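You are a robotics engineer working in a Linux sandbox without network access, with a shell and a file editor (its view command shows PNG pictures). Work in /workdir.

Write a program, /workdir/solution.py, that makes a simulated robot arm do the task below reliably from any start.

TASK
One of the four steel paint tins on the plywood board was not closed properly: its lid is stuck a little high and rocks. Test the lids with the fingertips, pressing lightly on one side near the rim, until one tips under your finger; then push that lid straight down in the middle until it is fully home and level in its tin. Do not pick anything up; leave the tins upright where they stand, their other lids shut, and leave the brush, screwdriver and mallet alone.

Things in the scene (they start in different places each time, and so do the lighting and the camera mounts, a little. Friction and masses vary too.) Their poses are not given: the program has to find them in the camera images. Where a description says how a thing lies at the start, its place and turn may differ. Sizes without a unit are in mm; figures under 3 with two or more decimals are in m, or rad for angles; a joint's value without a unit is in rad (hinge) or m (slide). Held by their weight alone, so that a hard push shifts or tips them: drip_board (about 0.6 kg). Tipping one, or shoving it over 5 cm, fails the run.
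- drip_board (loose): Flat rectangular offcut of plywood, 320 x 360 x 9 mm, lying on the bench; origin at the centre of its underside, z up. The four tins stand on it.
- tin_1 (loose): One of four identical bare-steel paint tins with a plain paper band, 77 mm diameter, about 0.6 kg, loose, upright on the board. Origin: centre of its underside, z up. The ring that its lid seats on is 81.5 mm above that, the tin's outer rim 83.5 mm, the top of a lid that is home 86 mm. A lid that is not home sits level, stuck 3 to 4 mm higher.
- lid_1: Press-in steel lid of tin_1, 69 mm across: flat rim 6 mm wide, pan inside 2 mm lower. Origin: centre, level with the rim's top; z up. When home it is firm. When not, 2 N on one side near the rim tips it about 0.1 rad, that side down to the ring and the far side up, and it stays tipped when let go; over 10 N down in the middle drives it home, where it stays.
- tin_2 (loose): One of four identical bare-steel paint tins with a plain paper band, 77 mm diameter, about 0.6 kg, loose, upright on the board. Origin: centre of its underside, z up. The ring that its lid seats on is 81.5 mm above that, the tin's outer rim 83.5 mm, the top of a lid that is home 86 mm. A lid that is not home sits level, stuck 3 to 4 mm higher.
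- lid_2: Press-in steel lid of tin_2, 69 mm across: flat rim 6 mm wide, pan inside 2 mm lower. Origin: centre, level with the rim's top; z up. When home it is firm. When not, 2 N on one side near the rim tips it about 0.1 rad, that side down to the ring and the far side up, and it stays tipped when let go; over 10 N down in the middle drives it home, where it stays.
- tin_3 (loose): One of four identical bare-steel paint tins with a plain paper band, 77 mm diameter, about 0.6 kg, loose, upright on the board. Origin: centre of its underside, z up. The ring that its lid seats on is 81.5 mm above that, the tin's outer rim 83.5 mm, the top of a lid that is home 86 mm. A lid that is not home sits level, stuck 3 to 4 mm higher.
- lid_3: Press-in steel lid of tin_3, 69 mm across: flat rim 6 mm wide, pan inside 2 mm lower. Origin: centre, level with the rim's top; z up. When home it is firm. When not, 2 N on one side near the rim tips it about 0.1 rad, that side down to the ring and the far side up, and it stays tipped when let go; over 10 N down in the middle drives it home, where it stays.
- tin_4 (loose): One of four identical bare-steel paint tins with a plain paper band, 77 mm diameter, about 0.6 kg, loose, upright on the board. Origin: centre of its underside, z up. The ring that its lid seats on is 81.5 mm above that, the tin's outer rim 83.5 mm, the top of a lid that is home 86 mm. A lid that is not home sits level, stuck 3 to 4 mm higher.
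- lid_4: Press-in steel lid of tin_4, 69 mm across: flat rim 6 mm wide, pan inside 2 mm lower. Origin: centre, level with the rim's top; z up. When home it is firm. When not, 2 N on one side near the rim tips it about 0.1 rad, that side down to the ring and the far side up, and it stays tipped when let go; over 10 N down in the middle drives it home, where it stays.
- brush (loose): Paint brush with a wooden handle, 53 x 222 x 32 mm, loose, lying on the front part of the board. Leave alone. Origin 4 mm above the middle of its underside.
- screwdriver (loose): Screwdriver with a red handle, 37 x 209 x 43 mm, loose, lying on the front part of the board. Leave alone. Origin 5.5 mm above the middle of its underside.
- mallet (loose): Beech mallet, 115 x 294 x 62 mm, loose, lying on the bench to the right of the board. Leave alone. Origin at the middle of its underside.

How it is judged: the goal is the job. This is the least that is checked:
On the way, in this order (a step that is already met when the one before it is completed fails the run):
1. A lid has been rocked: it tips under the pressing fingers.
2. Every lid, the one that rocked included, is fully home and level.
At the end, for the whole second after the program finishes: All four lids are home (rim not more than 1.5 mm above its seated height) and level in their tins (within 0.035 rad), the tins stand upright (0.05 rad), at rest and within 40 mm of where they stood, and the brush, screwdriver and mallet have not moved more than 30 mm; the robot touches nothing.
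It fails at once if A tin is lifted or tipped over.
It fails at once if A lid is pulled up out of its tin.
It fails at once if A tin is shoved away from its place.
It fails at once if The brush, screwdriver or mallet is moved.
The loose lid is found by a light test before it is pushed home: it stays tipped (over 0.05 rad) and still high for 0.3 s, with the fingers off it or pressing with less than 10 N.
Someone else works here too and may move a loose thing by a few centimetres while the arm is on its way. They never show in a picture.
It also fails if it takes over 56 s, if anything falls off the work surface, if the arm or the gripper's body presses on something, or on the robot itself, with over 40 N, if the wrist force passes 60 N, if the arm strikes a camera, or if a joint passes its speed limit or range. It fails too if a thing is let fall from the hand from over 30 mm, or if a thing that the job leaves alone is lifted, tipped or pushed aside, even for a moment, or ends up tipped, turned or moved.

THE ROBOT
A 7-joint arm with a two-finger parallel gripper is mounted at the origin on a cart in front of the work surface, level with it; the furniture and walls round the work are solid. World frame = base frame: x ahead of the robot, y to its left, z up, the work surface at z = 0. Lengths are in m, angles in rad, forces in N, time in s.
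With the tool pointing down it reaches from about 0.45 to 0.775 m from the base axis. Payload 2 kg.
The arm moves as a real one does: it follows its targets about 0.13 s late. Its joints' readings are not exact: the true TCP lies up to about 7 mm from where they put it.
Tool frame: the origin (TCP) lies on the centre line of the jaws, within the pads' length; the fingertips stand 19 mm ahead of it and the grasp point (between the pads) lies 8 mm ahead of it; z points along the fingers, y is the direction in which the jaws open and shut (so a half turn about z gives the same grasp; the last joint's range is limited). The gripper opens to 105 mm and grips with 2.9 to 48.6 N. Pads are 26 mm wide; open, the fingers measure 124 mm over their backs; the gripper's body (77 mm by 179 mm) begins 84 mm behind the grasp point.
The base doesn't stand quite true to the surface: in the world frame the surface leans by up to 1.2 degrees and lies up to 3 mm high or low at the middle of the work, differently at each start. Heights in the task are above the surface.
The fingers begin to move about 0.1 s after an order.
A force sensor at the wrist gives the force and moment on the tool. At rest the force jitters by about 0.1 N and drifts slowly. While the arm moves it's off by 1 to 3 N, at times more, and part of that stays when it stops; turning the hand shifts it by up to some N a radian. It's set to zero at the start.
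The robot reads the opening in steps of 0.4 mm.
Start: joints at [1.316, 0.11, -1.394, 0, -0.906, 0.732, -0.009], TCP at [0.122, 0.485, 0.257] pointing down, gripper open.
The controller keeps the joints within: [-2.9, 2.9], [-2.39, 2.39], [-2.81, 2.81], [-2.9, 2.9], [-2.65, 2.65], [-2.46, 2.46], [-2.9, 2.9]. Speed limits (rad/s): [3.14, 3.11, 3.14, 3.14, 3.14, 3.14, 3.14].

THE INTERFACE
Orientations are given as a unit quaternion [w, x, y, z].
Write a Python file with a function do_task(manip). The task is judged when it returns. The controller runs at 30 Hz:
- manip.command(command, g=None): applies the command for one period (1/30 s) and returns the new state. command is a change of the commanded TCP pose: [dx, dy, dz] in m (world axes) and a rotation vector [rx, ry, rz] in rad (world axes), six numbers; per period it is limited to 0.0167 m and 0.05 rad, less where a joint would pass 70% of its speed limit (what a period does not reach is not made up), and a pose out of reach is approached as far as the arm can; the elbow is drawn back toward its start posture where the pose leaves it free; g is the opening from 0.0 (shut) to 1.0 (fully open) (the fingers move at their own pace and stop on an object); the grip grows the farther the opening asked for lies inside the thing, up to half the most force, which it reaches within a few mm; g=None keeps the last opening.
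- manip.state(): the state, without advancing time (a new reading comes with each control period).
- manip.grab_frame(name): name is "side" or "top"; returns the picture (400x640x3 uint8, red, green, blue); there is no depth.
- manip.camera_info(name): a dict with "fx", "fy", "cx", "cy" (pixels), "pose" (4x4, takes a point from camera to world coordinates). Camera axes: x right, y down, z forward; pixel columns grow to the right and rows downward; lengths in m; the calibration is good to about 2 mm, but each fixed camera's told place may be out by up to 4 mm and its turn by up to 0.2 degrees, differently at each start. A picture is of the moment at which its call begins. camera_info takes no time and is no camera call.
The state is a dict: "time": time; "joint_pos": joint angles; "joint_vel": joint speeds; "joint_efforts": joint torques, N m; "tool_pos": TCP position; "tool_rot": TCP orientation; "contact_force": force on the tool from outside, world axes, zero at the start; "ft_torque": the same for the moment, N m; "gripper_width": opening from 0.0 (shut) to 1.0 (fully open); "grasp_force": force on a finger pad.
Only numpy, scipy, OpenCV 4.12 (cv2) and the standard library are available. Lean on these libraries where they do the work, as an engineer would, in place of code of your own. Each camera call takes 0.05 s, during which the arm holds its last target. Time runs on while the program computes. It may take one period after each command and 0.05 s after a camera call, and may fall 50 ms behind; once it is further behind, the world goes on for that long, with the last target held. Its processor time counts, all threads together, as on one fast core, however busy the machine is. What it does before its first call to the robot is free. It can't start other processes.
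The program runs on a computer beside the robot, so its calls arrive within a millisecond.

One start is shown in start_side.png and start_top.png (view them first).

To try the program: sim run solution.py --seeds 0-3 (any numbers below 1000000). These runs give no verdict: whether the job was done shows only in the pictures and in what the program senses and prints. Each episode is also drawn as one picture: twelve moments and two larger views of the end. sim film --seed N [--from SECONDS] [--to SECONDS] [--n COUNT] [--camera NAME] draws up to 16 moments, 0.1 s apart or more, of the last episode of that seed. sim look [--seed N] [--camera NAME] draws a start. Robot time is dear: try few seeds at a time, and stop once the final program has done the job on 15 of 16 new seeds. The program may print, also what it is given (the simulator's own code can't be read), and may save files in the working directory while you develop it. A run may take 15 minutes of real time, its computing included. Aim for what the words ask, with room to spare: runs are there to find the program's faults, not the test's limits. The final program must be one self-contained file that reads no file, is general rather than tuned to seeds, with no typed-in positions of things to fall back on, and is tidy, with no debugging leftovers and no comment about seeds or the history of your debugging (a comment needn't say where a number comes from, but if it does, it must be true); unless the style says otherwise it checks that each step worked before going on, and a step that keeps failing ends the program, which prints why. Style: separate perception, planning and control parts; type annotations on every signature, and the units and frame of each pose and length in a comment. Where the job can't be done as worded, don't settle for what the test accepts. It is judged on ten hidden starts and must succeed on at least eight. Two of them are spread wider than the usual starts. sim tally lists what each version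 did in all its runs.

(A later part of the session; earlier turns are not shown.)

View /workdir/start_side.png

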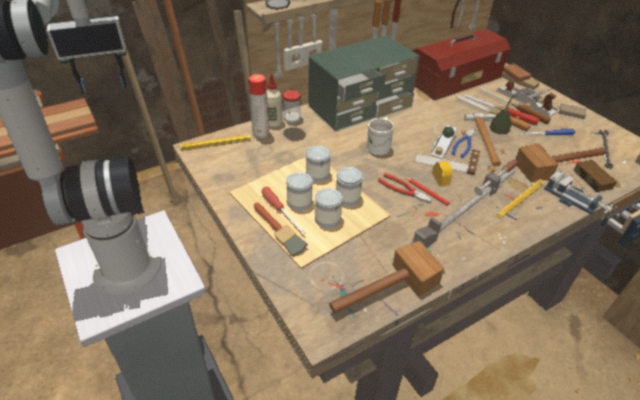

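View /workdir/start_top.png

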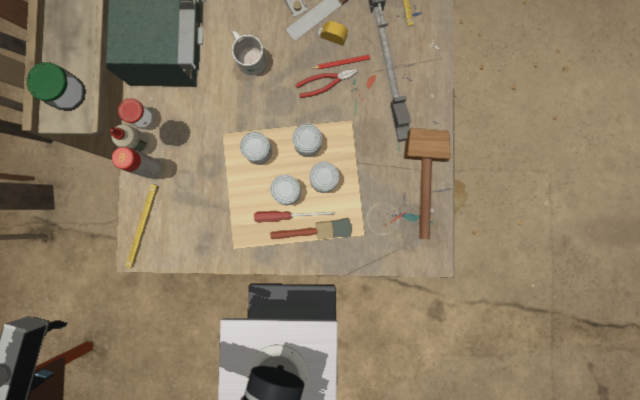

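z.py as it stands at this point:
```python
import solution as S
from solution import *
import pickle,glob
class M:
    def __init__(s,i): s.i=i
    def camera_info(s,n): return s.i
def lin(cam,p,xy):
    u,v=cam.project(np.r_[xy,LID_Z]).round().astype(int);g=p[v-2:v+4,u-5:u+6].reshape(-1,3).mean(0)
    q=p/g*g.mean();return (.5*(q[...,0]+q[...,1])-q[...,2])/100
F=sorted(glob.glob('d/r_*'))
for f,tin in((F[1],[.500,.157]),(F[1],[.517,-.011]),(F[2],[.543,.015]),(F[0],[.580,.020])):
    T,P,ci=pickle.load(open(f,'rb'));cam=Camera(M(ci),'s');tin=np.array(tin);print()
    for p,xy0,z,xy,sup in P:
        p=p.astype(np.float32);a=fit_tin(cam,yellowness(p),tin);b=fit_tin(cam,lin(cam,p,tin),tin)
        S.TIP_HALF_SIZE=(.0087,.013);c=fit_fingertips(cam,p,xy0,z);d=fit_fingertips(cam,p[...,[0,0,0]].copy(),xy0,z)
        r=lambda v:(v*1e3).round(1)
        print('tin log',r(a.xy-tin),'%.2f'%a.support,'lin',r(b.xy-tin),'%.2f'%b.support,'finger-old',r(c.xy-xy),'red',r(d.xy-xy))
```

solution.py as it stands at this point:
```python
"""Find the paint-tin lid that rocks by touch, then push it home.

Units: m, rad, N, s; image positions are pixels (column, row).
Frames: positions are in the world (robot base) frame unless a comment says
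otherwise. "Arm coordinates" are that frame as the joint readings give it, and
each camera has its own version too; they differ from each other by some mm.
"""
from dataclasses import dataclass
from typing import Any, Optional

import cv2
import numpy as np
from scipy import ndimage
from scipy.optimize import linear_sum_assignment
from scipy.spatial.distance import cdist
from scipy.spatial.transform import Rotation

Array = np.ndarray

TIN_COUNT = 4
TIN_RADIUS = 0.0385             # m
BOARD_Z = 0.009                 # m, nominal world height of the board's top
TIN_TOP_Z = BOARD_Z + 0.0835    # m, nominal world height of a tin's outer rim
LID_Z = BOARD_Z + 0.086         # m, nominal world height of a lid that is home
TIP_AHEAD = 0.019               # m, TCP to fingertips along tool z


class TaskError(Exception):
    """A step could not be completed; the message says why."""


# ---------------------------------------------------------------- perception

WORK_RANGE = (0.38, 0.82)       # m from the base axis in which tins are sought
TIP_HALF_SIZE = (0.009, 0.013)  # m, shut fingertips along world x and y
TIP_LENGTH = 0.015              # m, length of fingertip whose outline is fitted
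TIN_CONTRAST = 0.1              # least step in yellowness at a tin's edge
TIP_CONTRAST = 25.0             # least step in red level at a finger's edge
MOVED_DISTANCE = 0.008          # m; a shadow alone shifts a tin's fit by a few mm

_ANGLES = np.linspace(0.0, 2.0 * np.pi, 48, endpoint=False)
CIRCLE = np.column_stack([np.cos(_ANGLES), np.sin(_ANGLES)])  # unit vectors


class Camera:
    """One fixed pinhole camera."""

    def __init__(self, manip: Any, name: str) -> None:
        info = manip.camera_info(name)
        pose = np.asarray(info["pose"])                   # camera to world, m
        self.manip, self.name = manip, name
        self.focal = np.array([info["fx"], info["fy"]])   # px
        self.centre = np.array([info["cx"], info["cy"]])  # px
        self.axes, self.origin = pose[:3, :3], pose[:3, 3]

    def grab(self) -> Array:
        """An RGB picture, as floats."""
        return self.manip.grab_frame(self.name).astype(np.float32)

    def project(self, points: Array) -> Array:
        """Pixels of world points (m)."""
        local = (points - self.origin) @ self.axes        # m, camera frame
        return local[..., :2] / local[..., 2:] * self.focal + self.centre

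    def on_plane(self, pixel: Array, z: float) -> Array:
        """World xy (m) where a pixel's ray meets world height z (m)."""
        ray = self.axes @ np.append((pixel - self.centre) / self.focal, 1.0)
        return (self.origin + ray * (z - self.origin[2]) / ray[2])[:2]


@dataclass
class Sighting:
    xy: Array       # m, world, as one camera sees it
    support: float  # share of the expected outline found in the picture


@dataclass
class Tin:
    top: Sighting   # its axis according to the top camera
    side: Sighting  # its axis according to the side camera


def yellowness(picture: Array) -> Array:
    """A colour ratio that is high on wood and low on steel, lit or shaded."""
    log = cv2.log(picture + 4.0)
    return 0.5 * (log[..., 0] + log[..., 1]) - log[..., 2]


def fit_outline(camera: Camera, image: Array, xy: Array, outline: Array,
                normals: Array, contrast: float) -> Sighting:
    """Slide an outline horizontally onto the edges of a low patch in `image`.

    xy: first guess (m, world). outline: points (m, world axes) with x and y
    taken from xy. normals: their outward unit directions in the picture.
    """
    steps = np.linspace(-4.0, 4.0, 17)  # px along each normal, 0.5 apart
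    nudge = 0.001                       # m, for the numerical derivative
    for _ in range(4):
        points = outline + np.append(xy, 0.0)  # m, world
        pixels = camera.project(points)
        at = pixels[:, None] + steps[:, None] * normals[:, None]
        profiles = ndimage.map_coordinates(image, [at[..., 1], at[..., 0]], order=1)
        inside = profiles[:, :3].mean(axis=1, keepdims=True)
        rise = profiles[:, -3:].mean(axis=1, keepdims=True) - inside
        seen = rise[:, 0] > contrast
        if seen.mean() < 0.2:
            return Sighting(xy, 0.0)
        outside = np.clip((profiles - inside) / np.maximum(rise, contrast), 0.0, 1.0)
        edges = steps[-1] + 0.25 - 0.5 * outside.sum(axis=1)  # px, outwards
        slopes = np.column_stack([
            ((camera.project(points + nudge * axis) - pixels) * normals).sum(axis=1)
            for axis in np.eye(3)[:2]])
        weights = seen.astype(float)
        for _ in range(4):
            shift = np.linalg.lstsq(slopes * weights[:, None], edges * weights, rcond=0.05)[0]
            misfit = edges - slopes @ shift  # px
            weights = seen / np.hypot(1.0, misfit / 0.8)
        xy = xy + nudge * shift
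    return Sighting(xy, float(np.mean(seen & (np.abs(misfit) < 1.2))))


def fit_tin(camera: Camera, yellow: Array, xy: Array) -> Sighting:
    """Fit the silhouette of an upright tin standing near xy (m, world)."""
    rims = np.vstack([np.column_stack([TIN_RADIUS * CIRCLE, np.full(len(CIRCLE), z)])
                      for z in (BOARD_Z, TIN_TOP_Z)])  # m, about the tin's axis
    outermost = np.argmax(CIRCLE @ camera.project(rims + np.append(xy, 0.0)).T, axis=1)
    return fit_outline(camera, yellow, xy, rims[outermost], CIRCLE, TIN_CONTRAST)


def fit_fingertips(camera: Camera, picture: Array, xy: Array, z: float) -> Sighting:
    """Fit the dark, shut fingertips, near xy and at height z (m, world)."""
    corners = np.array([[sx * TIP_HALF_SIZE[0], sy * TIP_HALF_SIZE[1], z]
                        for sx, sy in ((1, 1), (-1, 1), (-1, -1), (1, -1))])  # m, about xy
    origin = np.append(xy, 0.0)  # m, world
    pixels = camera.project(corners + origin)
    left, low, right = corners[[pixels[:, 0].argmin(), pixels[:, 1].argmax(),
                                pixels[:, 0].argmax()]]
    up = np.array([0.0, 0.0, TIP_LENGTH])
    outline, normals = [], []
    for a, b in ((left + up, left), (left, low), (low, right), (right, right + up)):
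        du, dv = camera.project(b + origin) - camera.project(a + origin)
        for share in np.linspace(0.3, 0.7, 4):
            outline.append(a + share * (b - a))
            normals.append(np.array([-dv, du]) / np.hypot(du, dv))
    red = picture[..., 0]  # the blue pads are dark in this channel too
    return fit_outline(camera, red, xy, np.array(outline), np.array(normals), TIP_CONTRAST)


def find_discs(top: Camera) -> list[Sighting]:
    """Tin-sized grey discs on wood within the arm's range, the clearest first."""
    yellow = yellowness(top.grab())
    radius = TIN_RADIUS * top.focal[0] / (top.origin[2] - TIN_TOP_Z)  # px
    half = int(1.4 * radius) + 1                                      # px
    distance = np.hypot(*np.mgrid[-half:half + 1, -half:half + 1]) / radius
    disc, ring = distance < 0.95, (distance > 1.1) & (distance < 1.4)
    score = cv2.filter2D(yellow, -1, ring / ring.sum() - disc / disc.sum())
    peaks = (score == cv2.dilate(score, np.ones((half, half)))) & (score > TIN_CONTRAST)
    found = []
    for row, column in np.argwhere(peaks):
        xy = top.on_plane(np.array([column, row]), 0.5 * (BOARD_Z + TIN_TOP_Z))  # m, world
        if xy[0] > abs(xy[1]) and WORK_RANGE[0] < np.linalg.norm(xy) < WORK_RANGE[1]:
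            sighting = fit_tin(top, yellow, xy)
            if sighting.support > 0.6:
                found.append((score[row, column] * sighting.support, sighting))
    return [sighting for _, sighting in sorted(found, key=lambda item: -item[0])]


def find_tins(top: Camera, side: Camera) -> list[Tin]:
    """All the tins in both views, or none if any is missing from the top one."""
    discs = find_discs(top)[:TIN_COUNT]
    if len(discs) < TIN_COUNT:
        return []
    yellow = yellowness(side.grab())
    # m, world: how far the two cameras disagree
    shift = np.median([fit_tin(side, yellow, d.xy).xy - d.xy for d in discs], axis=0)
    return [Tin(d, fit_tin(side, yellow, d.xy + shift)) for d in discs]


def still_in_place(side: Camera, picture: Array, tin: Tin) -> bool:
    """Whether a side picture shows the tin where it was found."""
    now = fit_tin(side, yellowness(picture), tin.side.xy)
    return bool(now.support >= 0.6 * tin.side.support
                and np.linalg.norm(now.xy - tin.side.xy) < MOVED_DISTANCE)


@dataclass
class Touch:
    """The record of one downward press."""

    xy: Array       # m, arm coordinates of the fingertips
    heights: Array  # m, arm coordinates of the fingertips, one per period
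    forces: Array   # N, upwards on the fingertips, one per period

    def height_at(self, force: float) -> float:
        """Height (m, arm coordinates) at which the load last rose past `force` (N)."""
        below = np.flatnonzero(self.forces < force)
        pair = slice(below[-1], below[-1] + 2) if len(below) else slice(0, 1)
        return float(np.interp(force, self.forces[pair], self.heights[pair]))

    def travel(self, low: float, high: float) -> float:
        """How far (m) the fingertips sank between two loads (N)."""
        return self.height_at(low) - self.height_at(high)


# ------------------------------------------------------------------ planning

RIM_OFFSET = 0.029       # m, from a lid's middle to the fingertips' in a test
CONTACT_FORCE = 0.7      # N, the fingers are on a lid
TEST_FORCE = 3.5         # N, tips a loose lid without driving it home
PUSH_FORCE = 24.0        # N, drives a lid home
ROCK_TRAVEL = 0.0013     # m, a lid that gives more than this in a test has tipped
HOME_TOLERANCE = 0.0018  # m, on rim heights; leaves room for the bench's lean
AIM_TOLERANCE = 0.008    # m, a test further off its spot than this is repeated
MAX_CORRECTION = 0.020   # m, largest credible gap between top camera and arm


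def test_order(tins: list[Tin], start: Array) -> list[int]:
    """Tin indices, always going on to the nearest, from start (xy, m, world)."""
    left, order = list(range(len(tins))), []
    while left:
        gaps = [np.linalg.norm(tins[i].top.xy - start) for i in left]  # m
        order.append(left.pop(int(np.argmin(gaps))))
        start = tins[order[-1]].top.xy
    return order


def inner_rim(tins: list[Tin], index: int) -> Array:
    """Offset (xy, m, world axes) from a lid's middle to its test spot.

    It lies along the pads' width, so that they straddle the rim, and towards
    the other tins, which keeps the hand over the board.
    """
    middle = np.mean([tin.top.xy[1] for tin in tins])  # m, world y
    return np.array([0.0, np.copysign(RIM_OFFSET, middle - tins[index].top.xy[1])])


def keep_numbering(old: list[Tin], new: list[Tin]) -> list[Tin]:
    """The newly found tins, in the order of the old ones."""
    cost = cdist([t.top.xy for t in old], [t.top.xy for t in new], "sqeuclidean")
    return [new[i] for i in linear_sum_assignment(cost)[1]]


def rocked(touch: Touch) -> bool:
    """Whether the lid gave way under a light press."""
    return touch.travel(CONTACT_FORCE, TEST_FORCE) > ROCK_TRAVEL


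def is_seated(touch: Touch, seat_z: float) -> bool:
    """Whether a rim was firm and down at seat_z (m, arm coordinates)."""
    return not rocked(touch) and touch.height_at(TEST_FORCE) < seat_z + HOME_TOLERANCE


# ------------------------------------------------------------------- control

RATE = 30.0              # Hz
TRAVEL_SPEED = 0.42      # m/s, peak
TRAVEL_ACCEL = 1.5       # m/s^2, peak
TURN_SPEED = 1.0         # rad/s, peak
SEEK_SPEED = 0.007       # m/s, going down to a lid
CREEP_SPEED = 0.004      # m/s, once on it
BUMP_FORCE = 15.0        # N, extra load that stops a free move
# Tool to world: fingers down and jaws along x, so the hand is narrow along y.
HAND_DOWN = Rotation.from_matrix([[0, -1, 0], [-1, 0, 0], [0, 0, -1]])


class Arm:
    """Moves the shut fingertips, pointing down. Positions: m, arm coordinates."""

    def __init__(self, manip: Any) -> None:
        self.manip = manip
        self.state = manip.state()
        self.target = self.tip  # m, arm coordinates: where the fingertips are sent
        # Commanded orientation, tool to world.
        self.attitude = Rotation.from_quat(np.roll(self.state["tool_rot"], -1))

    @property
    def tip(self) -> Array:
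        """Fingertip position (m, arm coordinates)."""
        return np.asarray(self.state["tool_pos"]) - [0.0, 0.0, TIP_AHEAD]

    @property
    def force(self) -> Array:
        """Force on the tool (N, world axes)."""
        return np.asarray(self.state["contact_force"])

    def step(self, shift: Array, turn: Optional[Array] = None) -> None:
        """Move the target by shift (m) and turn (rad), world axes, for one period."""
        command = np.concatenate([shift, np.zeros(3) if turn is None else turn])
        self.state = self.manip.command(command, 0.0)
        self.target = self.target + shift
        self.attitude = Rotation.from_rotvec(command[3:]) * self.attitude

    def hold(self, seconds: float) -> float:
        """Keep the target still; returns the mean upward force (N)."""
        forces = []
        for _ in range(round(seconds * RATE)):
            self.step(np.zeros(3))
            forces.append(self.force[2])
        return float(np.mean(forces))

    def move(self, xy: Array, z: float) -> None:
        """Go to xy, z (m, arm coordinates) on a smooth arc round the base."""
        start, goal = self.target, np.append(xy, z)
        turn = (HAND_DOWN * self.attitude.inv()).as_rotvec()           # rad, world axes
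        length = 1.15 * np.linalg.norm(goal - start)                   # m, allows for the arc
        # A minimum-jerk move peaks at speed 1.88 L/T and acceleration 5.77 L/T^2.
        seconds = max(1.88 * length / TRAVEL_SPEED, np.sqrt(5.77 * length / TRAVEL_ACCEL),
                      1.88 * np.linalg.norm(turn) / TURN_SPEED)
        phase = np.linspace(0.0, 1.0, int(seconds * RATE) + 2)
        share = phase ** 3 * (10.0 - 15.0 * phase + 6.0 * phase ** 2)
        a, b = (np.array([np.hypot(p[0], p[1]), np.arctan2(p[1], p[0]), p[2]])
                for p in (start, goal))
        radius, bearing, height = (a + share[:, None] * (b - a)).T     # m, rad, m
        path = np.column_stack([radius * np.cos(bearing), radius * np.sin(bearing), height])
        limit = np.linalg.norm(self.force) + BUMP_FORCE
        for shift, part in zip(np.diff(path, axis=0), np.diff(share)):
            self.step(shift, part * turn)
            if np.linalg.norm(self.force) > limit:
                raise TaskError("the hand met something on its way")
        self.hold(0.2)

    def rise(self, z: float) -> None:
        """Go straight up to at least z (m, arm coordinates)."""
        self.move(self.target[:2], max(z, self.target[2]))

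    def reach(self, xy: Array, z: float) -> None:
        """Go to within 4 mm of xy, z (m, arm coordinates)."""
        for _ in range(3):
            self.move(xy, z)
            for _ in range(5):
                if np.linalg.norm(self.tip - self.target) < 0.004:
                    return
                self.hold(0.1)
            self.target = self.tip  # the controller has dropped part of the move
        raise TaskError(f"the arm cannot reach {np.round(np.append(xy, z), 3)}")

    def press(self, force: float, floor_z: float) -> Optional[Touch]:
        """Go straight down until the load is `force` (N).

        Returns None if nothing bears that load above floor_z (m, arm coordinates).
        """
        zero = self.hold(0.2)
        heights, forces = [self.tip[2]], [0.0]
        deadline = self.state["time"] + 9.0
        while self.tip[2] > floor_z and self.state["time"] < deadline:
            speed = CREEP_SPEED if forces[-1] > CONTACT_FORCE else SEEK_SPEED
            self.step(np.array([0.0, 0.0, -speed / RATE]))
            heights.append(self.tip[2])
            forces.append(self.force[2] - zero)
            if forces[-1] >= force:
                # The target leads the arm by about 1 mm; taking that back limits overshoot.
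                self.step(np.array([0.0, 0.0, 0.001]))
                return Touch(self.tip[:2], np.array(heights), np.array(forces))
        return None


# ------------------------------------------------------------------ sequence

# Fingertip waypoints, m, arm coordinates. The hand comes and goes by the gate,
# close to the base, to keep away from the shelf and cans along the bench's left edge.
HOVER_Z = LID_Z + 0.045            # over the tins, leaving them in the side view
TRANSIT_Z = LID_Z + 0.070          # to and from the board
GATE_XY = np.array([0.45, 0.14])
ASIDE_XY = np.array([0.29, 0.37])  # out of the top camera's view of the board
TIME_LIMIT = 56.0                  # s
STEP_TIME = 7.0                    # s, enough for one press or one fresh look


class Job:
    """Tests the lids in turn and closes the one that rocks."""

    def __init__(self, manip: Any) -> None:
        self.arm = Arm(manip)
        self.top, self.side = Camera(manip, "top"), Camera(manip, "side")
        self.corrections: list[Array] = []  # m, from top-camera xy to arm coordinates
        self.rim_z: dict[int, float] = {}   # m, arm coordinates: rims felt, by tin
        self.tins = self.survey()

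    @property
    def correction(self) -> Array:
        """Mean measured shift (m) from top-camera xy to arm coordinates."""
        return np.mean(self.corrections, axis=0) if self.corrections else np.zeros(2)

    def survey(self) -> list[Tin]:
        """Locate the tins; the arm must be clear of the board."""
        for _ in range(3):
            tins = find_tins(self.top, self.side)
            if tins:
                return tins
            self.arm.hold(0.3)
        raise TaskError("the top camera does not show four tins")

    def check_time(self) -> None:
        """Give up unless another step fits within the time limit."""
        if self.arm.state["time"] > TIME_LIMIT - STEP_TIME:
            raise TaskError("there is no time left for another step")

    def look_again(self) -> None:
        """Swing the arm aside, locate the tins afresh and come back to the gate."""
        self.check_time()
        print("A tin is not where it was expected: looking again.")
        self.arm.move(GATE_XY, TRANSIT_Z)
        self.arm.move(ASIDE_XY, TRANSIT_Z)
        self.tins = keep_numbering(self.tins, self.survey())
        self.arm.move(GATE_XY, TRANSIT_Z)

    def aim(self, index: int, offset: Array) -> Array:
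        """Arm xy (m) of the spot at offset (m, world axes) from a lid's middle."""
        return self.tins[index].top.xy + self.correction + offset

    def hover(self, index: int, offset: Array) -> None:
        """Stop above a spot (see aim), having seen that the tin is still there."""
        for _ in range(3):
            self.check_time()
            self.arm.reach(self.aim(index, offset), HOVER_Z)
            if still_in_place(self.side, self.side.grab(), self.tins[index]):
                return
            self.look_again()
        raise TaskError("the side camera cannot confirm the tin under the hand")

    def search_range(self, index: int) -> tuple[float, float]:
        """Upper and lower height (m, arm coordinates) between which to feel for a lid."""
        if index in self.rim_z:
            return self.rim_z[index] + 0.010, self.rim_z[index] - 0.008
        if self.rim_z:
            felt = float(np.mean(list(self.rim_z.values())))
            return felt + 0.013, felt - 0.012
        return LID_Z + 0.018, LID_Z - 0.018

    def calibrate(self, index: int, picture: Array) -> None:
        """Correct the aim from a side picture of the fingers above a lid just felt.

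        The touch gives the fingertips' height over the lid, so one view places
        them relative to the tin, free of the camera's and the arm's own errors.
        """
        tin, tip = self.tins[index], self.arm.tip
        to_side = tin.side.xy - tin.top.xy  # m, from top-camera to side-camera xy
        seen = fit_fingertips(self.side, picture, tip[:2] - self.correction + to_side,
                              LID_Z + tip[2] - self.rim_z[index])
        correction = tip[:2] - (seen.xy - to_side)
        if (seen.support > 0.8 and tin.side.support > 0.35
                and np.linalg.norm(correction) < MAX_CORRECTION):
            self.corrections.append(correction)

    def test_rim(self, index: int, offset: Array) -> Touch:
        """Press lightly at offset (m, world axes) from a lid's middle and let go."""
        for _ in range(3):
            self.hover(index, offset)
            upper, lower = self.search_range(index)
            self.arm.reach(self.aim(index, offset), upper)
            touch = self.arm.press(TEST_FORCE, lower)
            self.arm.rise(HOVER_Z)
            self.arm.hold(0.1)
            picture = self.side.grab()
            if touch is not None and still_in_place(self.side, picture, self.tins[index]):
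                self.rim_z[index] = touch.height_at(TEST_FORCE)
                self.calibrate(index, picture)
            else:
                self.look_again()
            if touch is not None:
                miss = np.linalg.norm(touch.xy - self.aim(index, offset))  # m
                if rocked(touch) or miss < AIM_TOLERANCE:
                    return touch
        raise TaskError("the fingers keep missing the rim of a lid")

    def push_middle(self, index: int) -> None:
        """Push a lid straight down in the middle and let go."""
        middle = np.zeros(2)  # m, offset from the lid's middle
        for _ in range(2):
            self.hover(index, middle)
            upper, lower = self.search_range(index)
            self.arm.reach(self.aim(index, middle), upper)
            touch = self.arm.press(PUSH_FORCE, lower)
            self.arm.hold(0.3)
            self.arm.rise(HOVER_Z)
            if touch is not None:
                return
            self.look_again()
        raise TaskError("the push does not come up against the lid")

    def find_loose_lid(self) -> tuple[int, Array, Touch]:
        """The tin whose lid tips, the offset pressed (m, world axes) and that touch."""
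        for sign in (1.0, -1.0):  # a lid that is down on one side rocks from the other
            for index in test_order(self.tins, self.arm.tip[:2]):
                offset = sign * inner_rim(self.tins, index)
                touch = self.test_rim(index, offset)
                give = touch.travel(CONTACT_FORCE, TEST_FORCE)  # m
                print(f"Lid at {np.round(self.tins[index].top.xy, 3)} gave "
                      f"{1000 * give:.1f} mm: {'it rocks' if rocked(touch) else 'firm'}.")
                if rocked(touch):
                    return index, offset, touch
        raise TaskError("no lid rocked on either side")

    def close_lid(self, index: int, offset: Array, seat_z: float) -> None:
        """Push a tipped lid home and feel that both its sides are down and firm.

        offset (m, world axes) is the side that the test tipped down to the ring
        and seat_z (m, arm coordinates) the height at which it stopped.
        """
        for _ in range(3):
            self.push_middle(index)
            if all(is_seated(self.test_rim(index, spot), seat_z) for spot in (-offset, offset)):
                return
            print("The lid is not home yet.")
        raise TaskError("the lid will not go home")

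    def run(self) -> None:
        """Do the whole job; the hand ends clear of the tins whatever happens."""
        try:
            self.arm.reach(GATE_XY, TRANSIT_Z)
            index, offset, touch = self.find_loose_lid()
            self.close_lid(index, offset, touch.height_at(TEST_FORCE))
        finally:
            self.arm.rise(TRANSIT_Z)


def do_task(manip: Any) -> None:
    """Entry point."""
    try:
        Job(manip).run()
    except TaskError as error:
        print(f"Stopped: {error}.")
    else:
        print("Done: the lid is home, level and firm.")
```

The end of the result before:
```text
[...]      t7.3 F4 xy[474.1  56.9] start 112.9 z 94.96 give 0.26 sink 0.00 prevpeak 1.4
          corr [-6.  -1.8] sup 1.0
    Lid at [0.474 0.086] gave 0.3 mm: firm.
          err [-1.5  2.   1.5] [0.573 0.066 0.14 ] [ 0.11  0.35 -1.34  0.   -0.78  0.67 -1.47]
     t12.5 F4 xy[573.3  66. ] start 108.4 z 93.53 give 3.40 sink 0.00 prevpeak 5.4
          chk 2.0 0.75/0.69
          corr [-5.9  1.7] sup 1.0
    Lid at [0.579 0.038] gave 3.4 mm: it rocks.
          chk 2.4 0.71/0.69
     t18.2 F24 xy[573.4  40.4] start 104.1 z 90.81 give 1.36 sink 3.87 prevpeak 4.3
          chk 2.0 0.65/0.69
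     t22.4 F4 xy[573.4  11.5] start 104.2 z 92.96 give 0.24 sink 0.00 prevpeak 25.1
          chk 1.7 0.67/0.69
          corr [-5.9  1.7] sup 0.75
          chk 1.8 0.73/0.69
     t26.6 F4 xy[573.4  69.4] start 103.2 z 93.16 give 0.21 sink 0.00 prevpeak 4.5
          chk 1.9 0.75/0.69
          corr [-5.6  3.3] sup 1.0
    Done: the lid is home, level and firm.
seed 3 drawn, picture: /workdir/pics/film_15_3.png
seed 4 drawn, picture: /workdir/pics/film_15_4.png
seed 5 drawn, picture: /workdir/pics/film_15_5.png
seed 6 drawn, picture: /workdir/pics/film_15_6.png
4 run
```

```bash
cd /workdir; cat > z.py <<'E'
from solution import *
import pickle,glob
class M:
    def __init__(s,i): s.i=i
    def camera_info(s,n): return s.i
def lin(p,g):
    q=p/g*g.mean();return (.5*(q[...,0]+q[...,1])-q[...,2])/100
TT={3:[[584,-163],[582,-34],[494,-100],[475,-250]],4:[[580,20],[508,-116],[614,-107],[687,0]],5:[[578,-15],[540,131],[643,104],[589,232]],6:[[500,-26],[583,45],[479,92],[602,158]]}
for f in sorted(glob.glob('d/r_*'))[-4:]:
    T,P,ci=pickle.load(open(f,'rb'));cam=Camera(M(ci),'s');P=[p[0].astype(np.float32) for p in P]
    L={s:cv2.imread(f'L/side_{s}.png')[...,::-1].astype(np.float32) for s in TT};s=min(TT,key=lambda s:abs(L[s]-P[0]).mean());X=np.array(TT[s])/1e3
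    px=cam.project(np.c_[X,np.full(4,LID_Z)]).round().astype(int);g=cv2.blur(L[s],(7,5))[px[:,1],px[:,0]].mean(0)
    for nm,fn in(('log',yellowness),('lin',lambda p:lin(p,g))):
        Y=[fn(p) for p in P];o=[];miss={15:0,25:0,40:0}
        for x in X:
            a=fit_tin(cam,fn(L[s]),x);B=[fit_tin(cam,y,a.xy) for y in Y]
            o.append('%.2f: d%.1f s%.2f'%(a.support,max(np.linalg.norm(b.xy-a.xy) for b in B)*1e3,min(b.support for b in B)/a.support))
            for r in miss:
                for u in CIRCLE[::2]:
                    q=a.xy+u*r/1e3;b=fit_tin(cam,Y[0],q);miss[r]+=int(b.support>=.6*a.support and np.linalg.norm(b.xy-q)<.008)
        print(s,nm,o,miss)
E
python3 z.py
```

```text
3 log ['0.65: d1.7 s0.94', '0.67: d5.7 s0.72', '0.77: d1.2 s0.84', '0.75: d0.2 s1.00'] {15: 0, 25: 0, 40: 0}
3 lin ['0.69: d3.0 s1.00', '0.69: d3.7 s0.82', '0.77: d0.9 s0.95', '0.79: d0.2 s1.00'] {15: 0, 25: 0, 40: 1}
6 log ['0.92: d1.0 s0.98', '0.71: d1.8 s0.94', '0.83: d0.7 s0.90', '0.65: d1.0 s0.71'] {15: 0, 25: 0, 40: 0}
6 lin ['0.94: d0.4 s0.93', '0.71: d2.9 s1.00', '0.81: d1.3 s0.92', '0.65: d1.7 s0.71'] {15: 0, 25: 0, 40: 0}
5 log ['0.83: d1.2 s0.97', '0.85: d2.4 s1.00', '0.73: d12.0 s0.54', '0.52: d8.9 s0.72'] {15: 0, 25: 0, 40: 1}
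5 lin ['0.88: d1.7 s0.88', '0.85: d2.8 s0.93', '0.69: d18.3 s0.42', '0.54: d28.9 s0.58'] {15: 0, 25: 0, 40: 0}
4 log ['0.83: d0.3 s0.95', '0.92: d1.6 s0.89', '0.88: d1.5 s0.76', '0.73: d35.7 s0.54'] {15: 0, 25: 0, 40: 0}
4 lin ['0.83: d0.8 s0.90', '0.88: d1.1 s0.95', '0.88: d0.8 s0.90', '0.71: d51.1 s0.44'] {15: 0, 25: 0, 40: 0}
```

```bash
cd /workdir; python3 - <<'E'
s=open('solution.py').read()
def R(a,b):
    global s
    assert s.count(a)==1,a
    s=s.replace(a,b)
R("MOVED_DISTANCE = 0.008","MOVED_DISTANCE = 0.009")
R("now.support >= 0.6 *","now.support >= 0.55 *")
R('''    def look_again(self) -> None:
        """Swing the arm aside, locate the tins afresh and come back to the gate."""
''','''    def look_again(self, index: int) -> None:
        """In doubt about a tin: swing aside, locate all afresh and return to the gate."""
''')
R('''        self.tins = keep_numbering(self.tins, self.survey())
''','''        before = self.tins[index].top.xy  # m, world
        self.tins = keep_numbering(self.tins, self.survey())
        if np.linalg.norm(self.tins[index].top.xy - before) < 0.3 * MOVED_DISTANCE:
            self.poorly_seen.add(index)
''')
s=s.replace("self.look_again()","self.look_again(index)")
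R('''        self.tins = self.survey()
''','''        self.poorly_seen: set[int] = set()  # tins whose side view gave a false alarm
        self.tins = self.survey()
''')
R('''    def aim(self''','''    def in_place(self, index: int, picture: Array) -> bool:
        """Whether a side picture leaves no reason to doubt a tin's position."""
        return index in self.poorly_seen or still_in_place(self.side, picture, self.tins[index])

    def aim(self''')
R("if still_in_place(self.side, self.side.grab(), self.tins[index]):","if self.in_place(index, self.side.grab()):")
R("and still_in_place(self.side, picture, self.tins[index]):","and self.in_place(index, picture):")
R("the side camera cannot confirm the tin under the hand","the tin under the hand keeps moving")
open('solution.py','w').write(s)
E
cat solution.py dbg.txt > dev.py; cp dev.py dist.py; cat >> dist.py <<'E'
_i=Job.__init__
def _init(j,m):
    _i(j,m)
    a=j.tins[0].top.xy[0]*1e4;d=.03*np.array([np.cos(a),np.sin(a)])
    for t in j.tins: t.top.xy=t.top.xy+d;t.side.xy=t.side.xy+d
Job.__init__=_init
E
sim run dist.py --seeds 10-11
```

```text
seed 10: ran (31.6 s)
  peaks (forces smoothed over 0.04 s; joint_speed as a share of its limit): {'wrist_N': 26.42, 'joint_speed': 0.3}
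  printed:
    [445. -77.][-1.  7.] 1.00/1.00; [ 434. -232.][-1.  6.] 1.00/0.94; [ 526. -162.][-3.  5.] 1.00/0.67; [554. -36.][-1.  5.] 1.00/0.67;
          chk 0.0 0.00/0.67
    A tin is not where it was expected: looking again.
    [445. -77.][-1.  7.] 1.00/1.00; [ 434. -232.][-1.  6.] 1.00/0.94; [ 526. -162.][-3.  5.] 1.00/0.69; [554. -36.][-1.  6.] 1.00/0.67;
          chk 1.6 0.62/0.67
     t15.0 F4 xy[554.7 -65.5] start 113.5 z 92.68 give 3.23 sink 0.00 prevpeak 1.9
          corr [-5.5 -1.1] sup 1.0
    Lid at [ 0.554 -0.036] gave 3.2 mm: it rocks.
     t20.6 F24 xy[549.2 -37.2] start 103.1 z 90.45 give 0.41 sink 4.36 prevpeak 4.4
     t24.7 F4 xy[549.1  -8.3] start 103.4 z 92.92 give 0.21 sink 0.00 prevpeak 25.4
          corr [-5.1 -0.6] sup 1.0
          chk 2.4 0.60/0.67
     t28.9 F4 xy[549.5 -65.9] start 103.2 z 92.48 give 0.23 sink 0.00 prevpeak 4.4
          chk 2.3 0.62/0.67
          corr [-4.9 -0.4] sup 1.0
    Done: the lid is home, level and firm.
seed 11: ran (39.23 s)
  peaks (forces smoothed over 0.04 s; joint_speed as a share of its limit): {'wrist_N': 25.8, 'joint_speed': 0.3}
  printed:
    [487.  -4.][5. 2.] 1.00/0.73; [485. 136.][ 5. -0.] 1.00/0.67; [574.  59.][6. 3.] 0.98/0.77; [570. 227.][6. 4.] 0.98/0.62;
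          chk 0.0 0.00/0.67
    A tin is not where it was expected: looking again.
    [487.  -4.][5. 2.] 1.00/0.71; [485. 136.][ 5. -0.] 1.00/0.67; [574.  59.][6. 3.] 1.00/0.77; [570. 227.][6. 4.] 0.98/0.60;
     t13.0 F4 xy[485.2 107.2] start 113.9 z 87.21 give 0.27 sink 0.00 prevpeak 1.8
          corr [2.1 2.3] sup 1.0
    Lid at [0.485 0.136] gave 0.3 mm: firm.
          err [-1.4  1.6  1.3] [0.576 0.09  0.14 ] [ 0.15  0.37 -1.32  0.   -0.78  0.67 -1.42]
     t17.7 F4 xy[575.8  90.2] start 100.4 z 87.66 give 0.20 sink 0.00 prevpeak 4.5
          corr [1.9 2.3] sup 1.0
    Lid at [0.574 0.059] gave 0.2 mm: firm.
     t22.6 F4 xy[489.2  28. ] start 100.7 z 88.10 give 3.36 sink 0.00 prevpeak 5.3
          corr [2.  1.9] sup 1.0
    Lid at [ 0.487 -0.004] gave 3.4 mm: it rocks.
     t28.1 F24 xy[489.4  -1.7] start 98.8 z 85.73 give 1.49 sink 3.92 prevpeak 5.1
     t32.3 F4 xy[489.3 -30.6] start 98.4 z 88.15 give 0.16 sink 0.00 prevpeak 25.0
          corr [2.  2.5] sup 1.0
     t36.5 F4 xy[489.2  28. ] start 99.0 z 87.78 give 0.14 sink 0.00 prevpeak 5.6
          corr [2.  2.2] sup 1.0
    Done: the lid is home, level and firm.
seed 10 drawn, picture: /workdir/pics/film_17_10.png
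seed 11 drawn, picture: /workdir/pics/film_17_11.png
2 run
```

```bash
cd /workdir; sim run solution.py --seeds 100-107
```

```text
seed 100: ran (39.52 s)
  peaks (forces smoothed over 0.04 s; joint_speed as a share of its limit): {'wrist_N': 25.9, 'joint_speed': 0.3}
  printed:
    Lid at [0.577 0.063] gave 0.3 mm: firm.
    Lid at [0.67  0.109] gave 0.3 mm: firm.
    Lid at [ 0.644 -0.052] gave 0.3 mm: firm.
    Lid at [ 0.524 -0.035] gave 3.0 mm: it rocks.
    Done: the lid is home, level and firm.
seed 101: ran (25.28 s)
  peaks (forces smoothed over 0.04 s; joint_speed as a share of its limit): {'wrist_N': 25.94, 'joint_speed': 0.3}
  printed:
    Lid at [0.552 0.077] gave 3.1 mm: it rocks.
    Done: the lid is home, level and firm.
seed 102: ran (42.65 s)
  peaks (forces smoothed over 0.04 s; joint_speed as a share of its limit): {'wrist_N': 26.04, 'joint_speed': 0.3}
  printed:
    Lid at [0.528 0.155] gave 0.3 mm: firm.
    Lid at [0.613 0.229] gave 0.2 mm: firm.
    Lid at [0.632 0.11 ] gave 0.3 mm: firm.
    Lid at [0.565 0.02 ] gave 3.0 mm: it rocks.
    Done: the lid is home, level and firm.
seed 103: ran (39.42 s)
  peaks (forces smoothed over 0.04 s; joint_speed as a share of its limit): {'wrist_N': 26.09, 'joint_speed': 0.3}
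  printed:
    Lid at [ 0.53  -0.075] gave 0.2 mm: firm.
    Lid at [ 0.51  -0.178] gave 0.3 mm: firm.
    Lid at [ 0.62  -0.196] gave 3.5 mm: it rocks.
    Done: the lid is home, level and firm.
seed 104: ran (24.72 s)
  peaks (forces smoothed over 0.04 s; joint_speed as a share of its limit): {'wrist_N': 26.06, 'joint_speed': 0.3}
  printed:
    Lid at [0.525 0.073] gave 3.6 mm: it rocks.
    Done: the lid is home, level and firm.
seed 105: ran (24.65 s)
  peaks (forces smoothed over 0.04 s; joint_speed as a share of its limit): {'wrist_N': 26.2, 'joint_speed': 0.3}
  printed:
    Lid at [0.561 0.073] gave 3.5 mm: it rocks.
    Done: the lid is home, level and firm.
seed 106: ran (38.98 s)
  peaks (forces smoothed over 0.04 s; joint_speed as a share of its limit): {'wrist_N': 25.35, 'joint_speed': 0.3}
  printed:
    Lid at [0.539 0.024] gave 0.3 mm: firm.
    Lid at [ 0.639 -0.027] gave 0.2 mm: firm.
    Lid at [ 0.543 -0.094] gave 0.3 mm: firm.
    Lid at [0.64  0.092] gave 3.2 mm: it rocks.
    Done: the lid is home, level and firm.
seed 107: ran (29.98 s)
  peaks (forces smoothed over 0.04 s; joint_speed as a share of its limit): {'wrist_N': 26.02, 'joint_speed': 0.3}
  printed:
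    Lid at [0.51  0.053] gave 0.3 mm: firm.
    Lid at [0.602 0.004] gave 3.0 mm: it rocks.
    Done: the lid is home, level and firm.
seed 100 drawn, picture: /workdir/pics/film_25_100.png
seed 101 drawn, picture: /workdir/pics/film_25_101.png
seed 102 drawn, picture: /workdir/pics/film_25_102.png
seed 103 drawn, picture: /workdir/pics/film_25_103.png
seed 104 drawn, picture: /workdir/pics/film_25_104.png
seed 105 drawn, picture: /workdir/pics/film_25_105.png
seed 106 drawn, picture: /workdir/pics/film_25_106.png
seed 107 drawn, picture: /workdir/pics/film_25_107.png
8 run
```

View /workdir/pics/film_25_102.png

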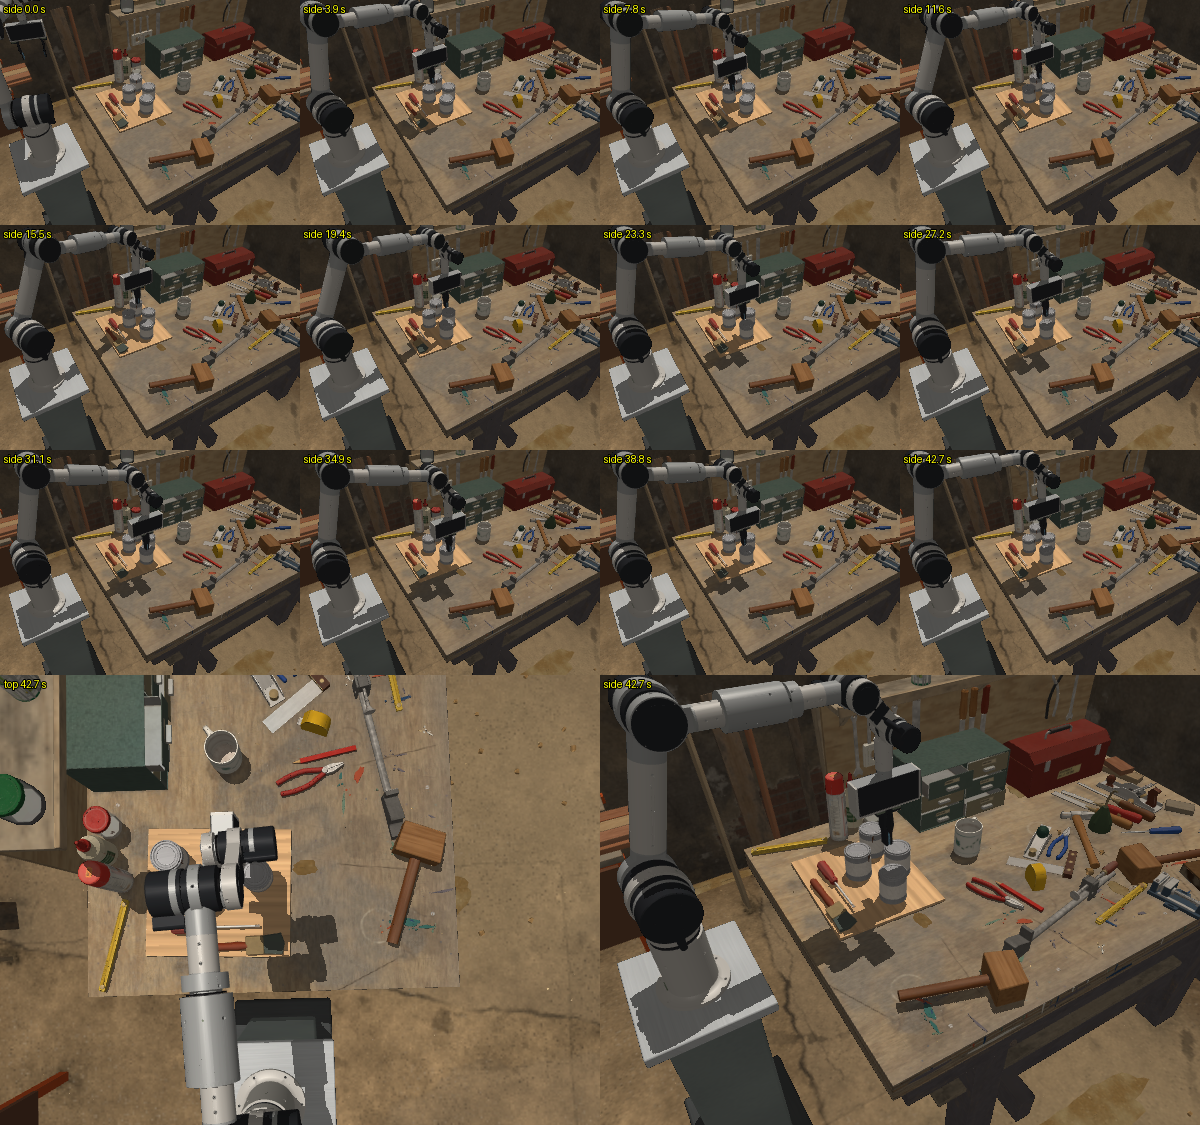

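```bash
cd /workdir; sim run solution.py --seeds 108-115; sim tally; sed -n '/- sequence/,$p' solution.py
```

```text
seed 108: ran (29.02 s)
  peaks (forces smoothed over 0.04 s; joint_speed as a share of its limit): {'wrist_N': 25.64, 'joint_speed': 0.3}
  printed:
    Lid at [0.536 0.044] gave 0.2 mm: firm.
    Lid at [ 0.646 -0.008] gave 3.1 mm: it rocks.
    Done: the lid is home, level and firm.
seed 109: ran (24.72 s)
  peaks (forces smoothed over 0.04 s; joint_speed as a share of its limit): {'wrist_N': 26.34, 'joint_speed': 0.3}
  printed:
    Lid at [0.463 0.085] gave 3.4 mm: it rocks.
    Done: the lid is home, level and firm.
seed 110: ran (29.18 s)
  peaks (forces smoothed over 0.04 s; joint_speed as a share of its limit): {'wrist_N': 25.73, 'joint_speed': 0.3}
  printed:
    Lid at [0.47  0.038] gave 0.2 mm: firm.
    Lid at [0.578 0.076] gave 3.0 mm: it rocks.
    Done: the lid is home, level and firm.
seed 111: ran (34.45 s)
  peaks (forces smoothed over 0.04 s; joint_speed as a share of its limit): {'wrist_N': 25.75, 'joint_speed': 0.3}
  printed:
    Lid at [ 0.509 -0.086] gave 0.2 mm: firm.
    Lid at [ 0.451 -0.188] gave 0.2 mm: firm.
    Lid at [ 0.556 -0.209] gave 3.8 mm: it rocks.
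    Done: the lid is home, level and firm.
seed 112: ran (25.48 s)
  peaks (forces smoothed over 0.04 s; joint_speed as a share of its limit): {'wrist_N': 26.28, 'joint_speed': 0.3}
  printed:
    Lid at [0.531 0.046] gave 3.2 mm: it rocks.
    Done: the lid is home, level and firm.
seed 113: ran (32.98 s)
  peaks (forces smoothed over 0.04 s; joint_speed as a share of its limit): {'wrist_N': 26.01, 'joint_speed': 0.3}
  printed:
    Lid at [0.518 0.159] gave 0.2 mm: firm.
    Lid at [0.644 0.145] gave 3.1 mm: it rocks.
    Done: the lid is home, level and firm.
seed 114: ran (25.55 s)
  peaks (forces smoothed over 0.04 s; joint_speed as a share of its limit): {'wrist_N': 26.16, 'joint_speed': 0.3}
  printed:
    Lid at [ 0.555 -0.029] gave 3.0 mm: it rocks.
    Done: the lid is home, level and firm.
seed 115: ran (24.85 s)
  peaks (forces smoothed over 0.04 s; joint_speed as a share of its limit): {'wrist_N': 26.04, 'joint_speed': 0.3}
  printed:
    Lid at [0.472 0.064] gave 3.2 mm: it rocks.
    Done: the lid is home, level and firm.
seed 108 drawn, picture: /workdir/pics/film_33_108.png
seed 109 drawn, picture: /workdir/pics/film_33_109.png
seed 110 drawn, picture: /workdir/pics/film_33_110.png
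seed 111 drawn, picture: /workdir/pics/film_33_111.png
seed 112 drawn, picture: /workdir/pics/film_33_112.png
seed 113 drawn, picture: /workdir/pics/film_33_113.png
seed 114 drawn, picture: /workdir/pics/film_33_114.png
seed 115 drawn, picture: /workdir/pics/film_33_115.png
8 run
version 1, cap.py: 1 runs, on seeds 0; peak wrist force 0 N, highest fall 0 mm, largest shift of a thing to be left alone 0 mm
version 2, e1.py: 2 runs, on seeds 0-1; peak wrist force 10 N, highest fall 0 mm, largest shift of a thing to be left alone 0 mm
version 3, dev.py: 4 runs, on seeds 1-4; peak wrist force 26 N, highest fall 0 mm, largest shift of a thing to be left alone 0 mm
version 4, gt.py: 4 runs, on seeds 1-4; peak wrist force 48 N, highest fall 0 mm, largest shift of a thing to be left alone 0 mm
version 5, dev.py: 4 runs, on seeds 3-6; peak wrist force 26 N, highest fall 0 mm, largest shift of a thing to be left alone 0 mm
version 6, dist.py: 2 runs, on seeds 10-11; peak wrist force 26 N, highest fall 0 mm, largest shift of a thing to be left alone 0 mm
version 7, solution.py as it stands: 16 runs, on seeds 100-115; peak wrist force 26 N, highest fall 0 mm, largest shift of a thing to be left alone 0 mm
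# ------------------------------------------------------------------ sequence

# Fingertip waypoints, m, arm coordinates. The hand comes and goes by the gate,
# close to the base, to keep away from the shelf and cans along the bench's left edge.
HOVER_Z = LID_Z + 0.045            # over the tins, leaving them in the side view
TRANSIT_Z = LID_Z + 0.070          # to and from the board
GATE_XY = np.array([0.45, 0.14])
ASIDE_XY = np.array([0.29, 0.37])  # out of the top camera's view of the board
TIME_LIMIT = 56.0                  # s
STEP_TIME = 7.0                    # s, enough for one press or one fresh look


class Job:
    """Tests the lids in turn and closes the one that rocks."""

    def __init__(self, manip: Any) -> None:
        self.arm = Arm(manip)
        self.top, self.side = Camera(manip, "top"), Camera(manip, "side")
        self.corrections: list[Array] = []  # m, from top-camera xy to arm coordinates
        self.rim_z: dict[int, float] = {}   # m, arm coordinates: rims felt, by tin
        self.poorly_seen: set[int] = set()  # tins whose side view gave a false alarm
        self.tins = self.survey()

    @property
    def correction(self) -> Array:
        """Mean measured shift (m) from top-camera xy to arm coordinates."""
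        return np.mean(self.corrections, axis=0) if self.corrections else np.zeros(2)

    def survey(self) -> list[Tin]:
        """Locate the tins; the arm must be clear of the board."""
        for _ in range(3):
            tins = find_tins(self.top, self.side)
            if tins:
                return tins
            self.arm.hold(0.3)
        raise TaskError("the top camera does not show four tins")

    def check_time(self) -> None:
        """Give up unless another step fits within the time limit."""
        if self.arm.state["time"] > TIME_LIMIT - STEP_TIME:
            raise TaskError("there is no time left for another step")

    def look_again(self, index: int) -> None:
        """In doubt about a tin: swing aside, locate all afresh and return to the gate."""
        self.check_time()
        print("A tin is not where it was expected: looking again.")
        self.arm.move(GATE_XY, TRANSIT_Z)
        self.arm.move(ASIDE_XY, TRANSIT_Z)
        before = self.tins[index].top.xy  # m, world
        self.tins = keep_numbering(self.tins, self.survey())
        if np.linalg.norm(self.tins[index].top.xy - before) < 0.3 * MOVED_DISTANCE:
            self.poorly_seen.add(index)
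        self.arm.move(GATE_XY, TRANSIT_Z)

    def in_place(self, index: int, picture: Array) -> bool:
        """Whether a side picture leaves no reason to doubt a tin's position."""
        return index in self.poorly_seen or still_in_place(self.side, picture, self.tins[index])

    def aim(self, index: int, offset: Array) -> Array:
        """Arm xy (m) of the spot at offset (m, world axes) from a lid's middle."""
        return self.tins[index].top.xy + self.correction + offset

    def hover(self, index: int, offset: Array) -> None:
        """Stop above a spot (see aim), having seen that the tin is still there."""
        for _ in range(3):
            self.check_time()
            self.arm.reach(self.aim(index, offset), HOVER_Z)
            if self.in_place(index, self.side.grab()):
                return
            self.look_again(index)
        raise TaskError("the tin under the hand keeps moving")

    def search_range(self, index: int) -> tuple[float, float]:
        """Upper and lower height (m, arm coordinates) between which to feel for a lid."""
        if index in self.rim_z:
            return self.rim_z[index] + 0.010, self.rim_z[index] - 0.008
        if self.rim_z:
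            felt = float(np.mean(list(self.rim_z.values())))
            return felt + 0.013, felt - 0.012
        return LID_Z + 0.018, LID_Z - 0.018

    def calibrate(self, index: int, picture: Array) -> None:
        """Correct the aim from a side picture of the fingers above a lid just felt.

        The touch gives the fingertips' height over the lid, so one view places
        them relative to the tin, free of the camera's and the arm's own errors.
        """
        tin, tip = self.tins[index], self.arm.tip
        to_side = tin.side.xy - tin.top.xy  # m, from top-camera to side-camera xy
        seen = fit_fingertips(self.side, picture, tip[:2] - self.correction + to_side,
                              LID_Z + tip[2] - self.rim_z[index])
        correction = tip[:2] - (seen.xy - to_side)
        if (seen.support > 0.8 and tin.side.support > 0.35
                and np.linalg.norm(correction) < MAX_CORRECTION):
            self.corrections.append(correction)

    def test_rim(self, index: int, offset: Array) -> Touch:
        """Press lightly at offset (m, world axes) from a lid's middle and let go."""
        for _ in range(3):
            self.hover(index, offset)
            upper, lower = self.search_range(index)
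            self.arm.reach(self.aim(index, offset), upper)
            touch = self.arm.press(TEST_FORCE, lower)
            self.arm.rise(HOVER_Z)
            self.arm.hold(0.1)
            picture = self.side.grab()
            if touch is not None and self.in_place(index, picture):
                self.rim_z[index] = touch.height_at(TEST_FORCE)
                self.calibrate(index, picture)
            else:
                self.look_again(index)
            if touch is not None:
                miss = np.linalg.norm(touch.xy - self.aim(index, offset))  # m
                if rocked(touch) or miss < AIM_TOLERANCE:
                    return touch
        raise TaskError("the fingers keep missing the rim of a lid")

    def push_middle(self, index: int) -> None:
        """Push a lid straight down in the middle and let go."""
        middle = np.zeros(2)  # m, offset from the lid's middle
        for _ in range(2):
            self.hover(index, middle)
            upper, lower = self.search_range(index)
            self.arm.reach(self.aim(index, middle), upper)
            touch = self.arm.press(PUSH_FORCE, lower)
            self.arm.hold(0.3)
            self.arm.rise(HOVER_Z)
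            if touch is not None:
                return
            self.look_again(index)
        raise TaskError("the push does not come up against the lid")

    def find_loose_lid(self) -> tuple[int, Array, Touch]:
        """The tin whose lid tips, the offset pressed (m, world axes) and that touch."""
        for sign in (1.0, -1.0):  # a lid that is down on one side rocks from the other
            for index in test_order(self.tins, self.arm.tip[:2]):
                offset = sign * inner_rim(self.tins, index)
                touch = self.test_rim(index, offset)
                give = touch.travel(CONTACT_FORCE, TEST_FORCE)  # m
                print(f"Lid at {np.round(self.tins[index].top.xy, 3)} gave "
                      f"{1000 * give:.1f} mm: {'it rocks' if rocked(touch) else 'firm'}.")
                if rocked(touch):
                    return index, offset, touch
        raise TaskError("no lid rocked on either side")

    def close_lid(self, index: int, offset: Array, seat_z: float) -> None:
        """Push a tipped lid home and feel that both its sides are down and firm.

        offset (m, world axes) is the side that the test tipped down to the ring
        and seat_z (m, arm coordinates) the height at which it stopped.
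        """
        for _ in range(3):
            self.push_middle(index)
            if all(is_seated(self.test_rim(index, spot), seat_z) for spot in (-offset, offset)):
                return
            print("The lid is not home yet.")
        raise TaskError("the lid will not go home")

    def run(self) -> None:
        """Do the whole job; the hand ends clear of the tins whatever happens."""
        try:
            self.arm.reach(GATE_XY, TRANSIT_Z)
            index, offset, touch = self.find_loose_lid()
            self.close_lid(index, offset, touch.height_at(TEST_FORCE))
        finally:
            self.arm.rise(TRANSIT_Z)


def do_task(manip: Any) -> None:
    """Entry point."""
    try:
        Job(manip).run()
    except TaskError as error:
        print(f"Stopped: {error}.")
    else:
        print("Done: the lid is home, level and firm.")
```

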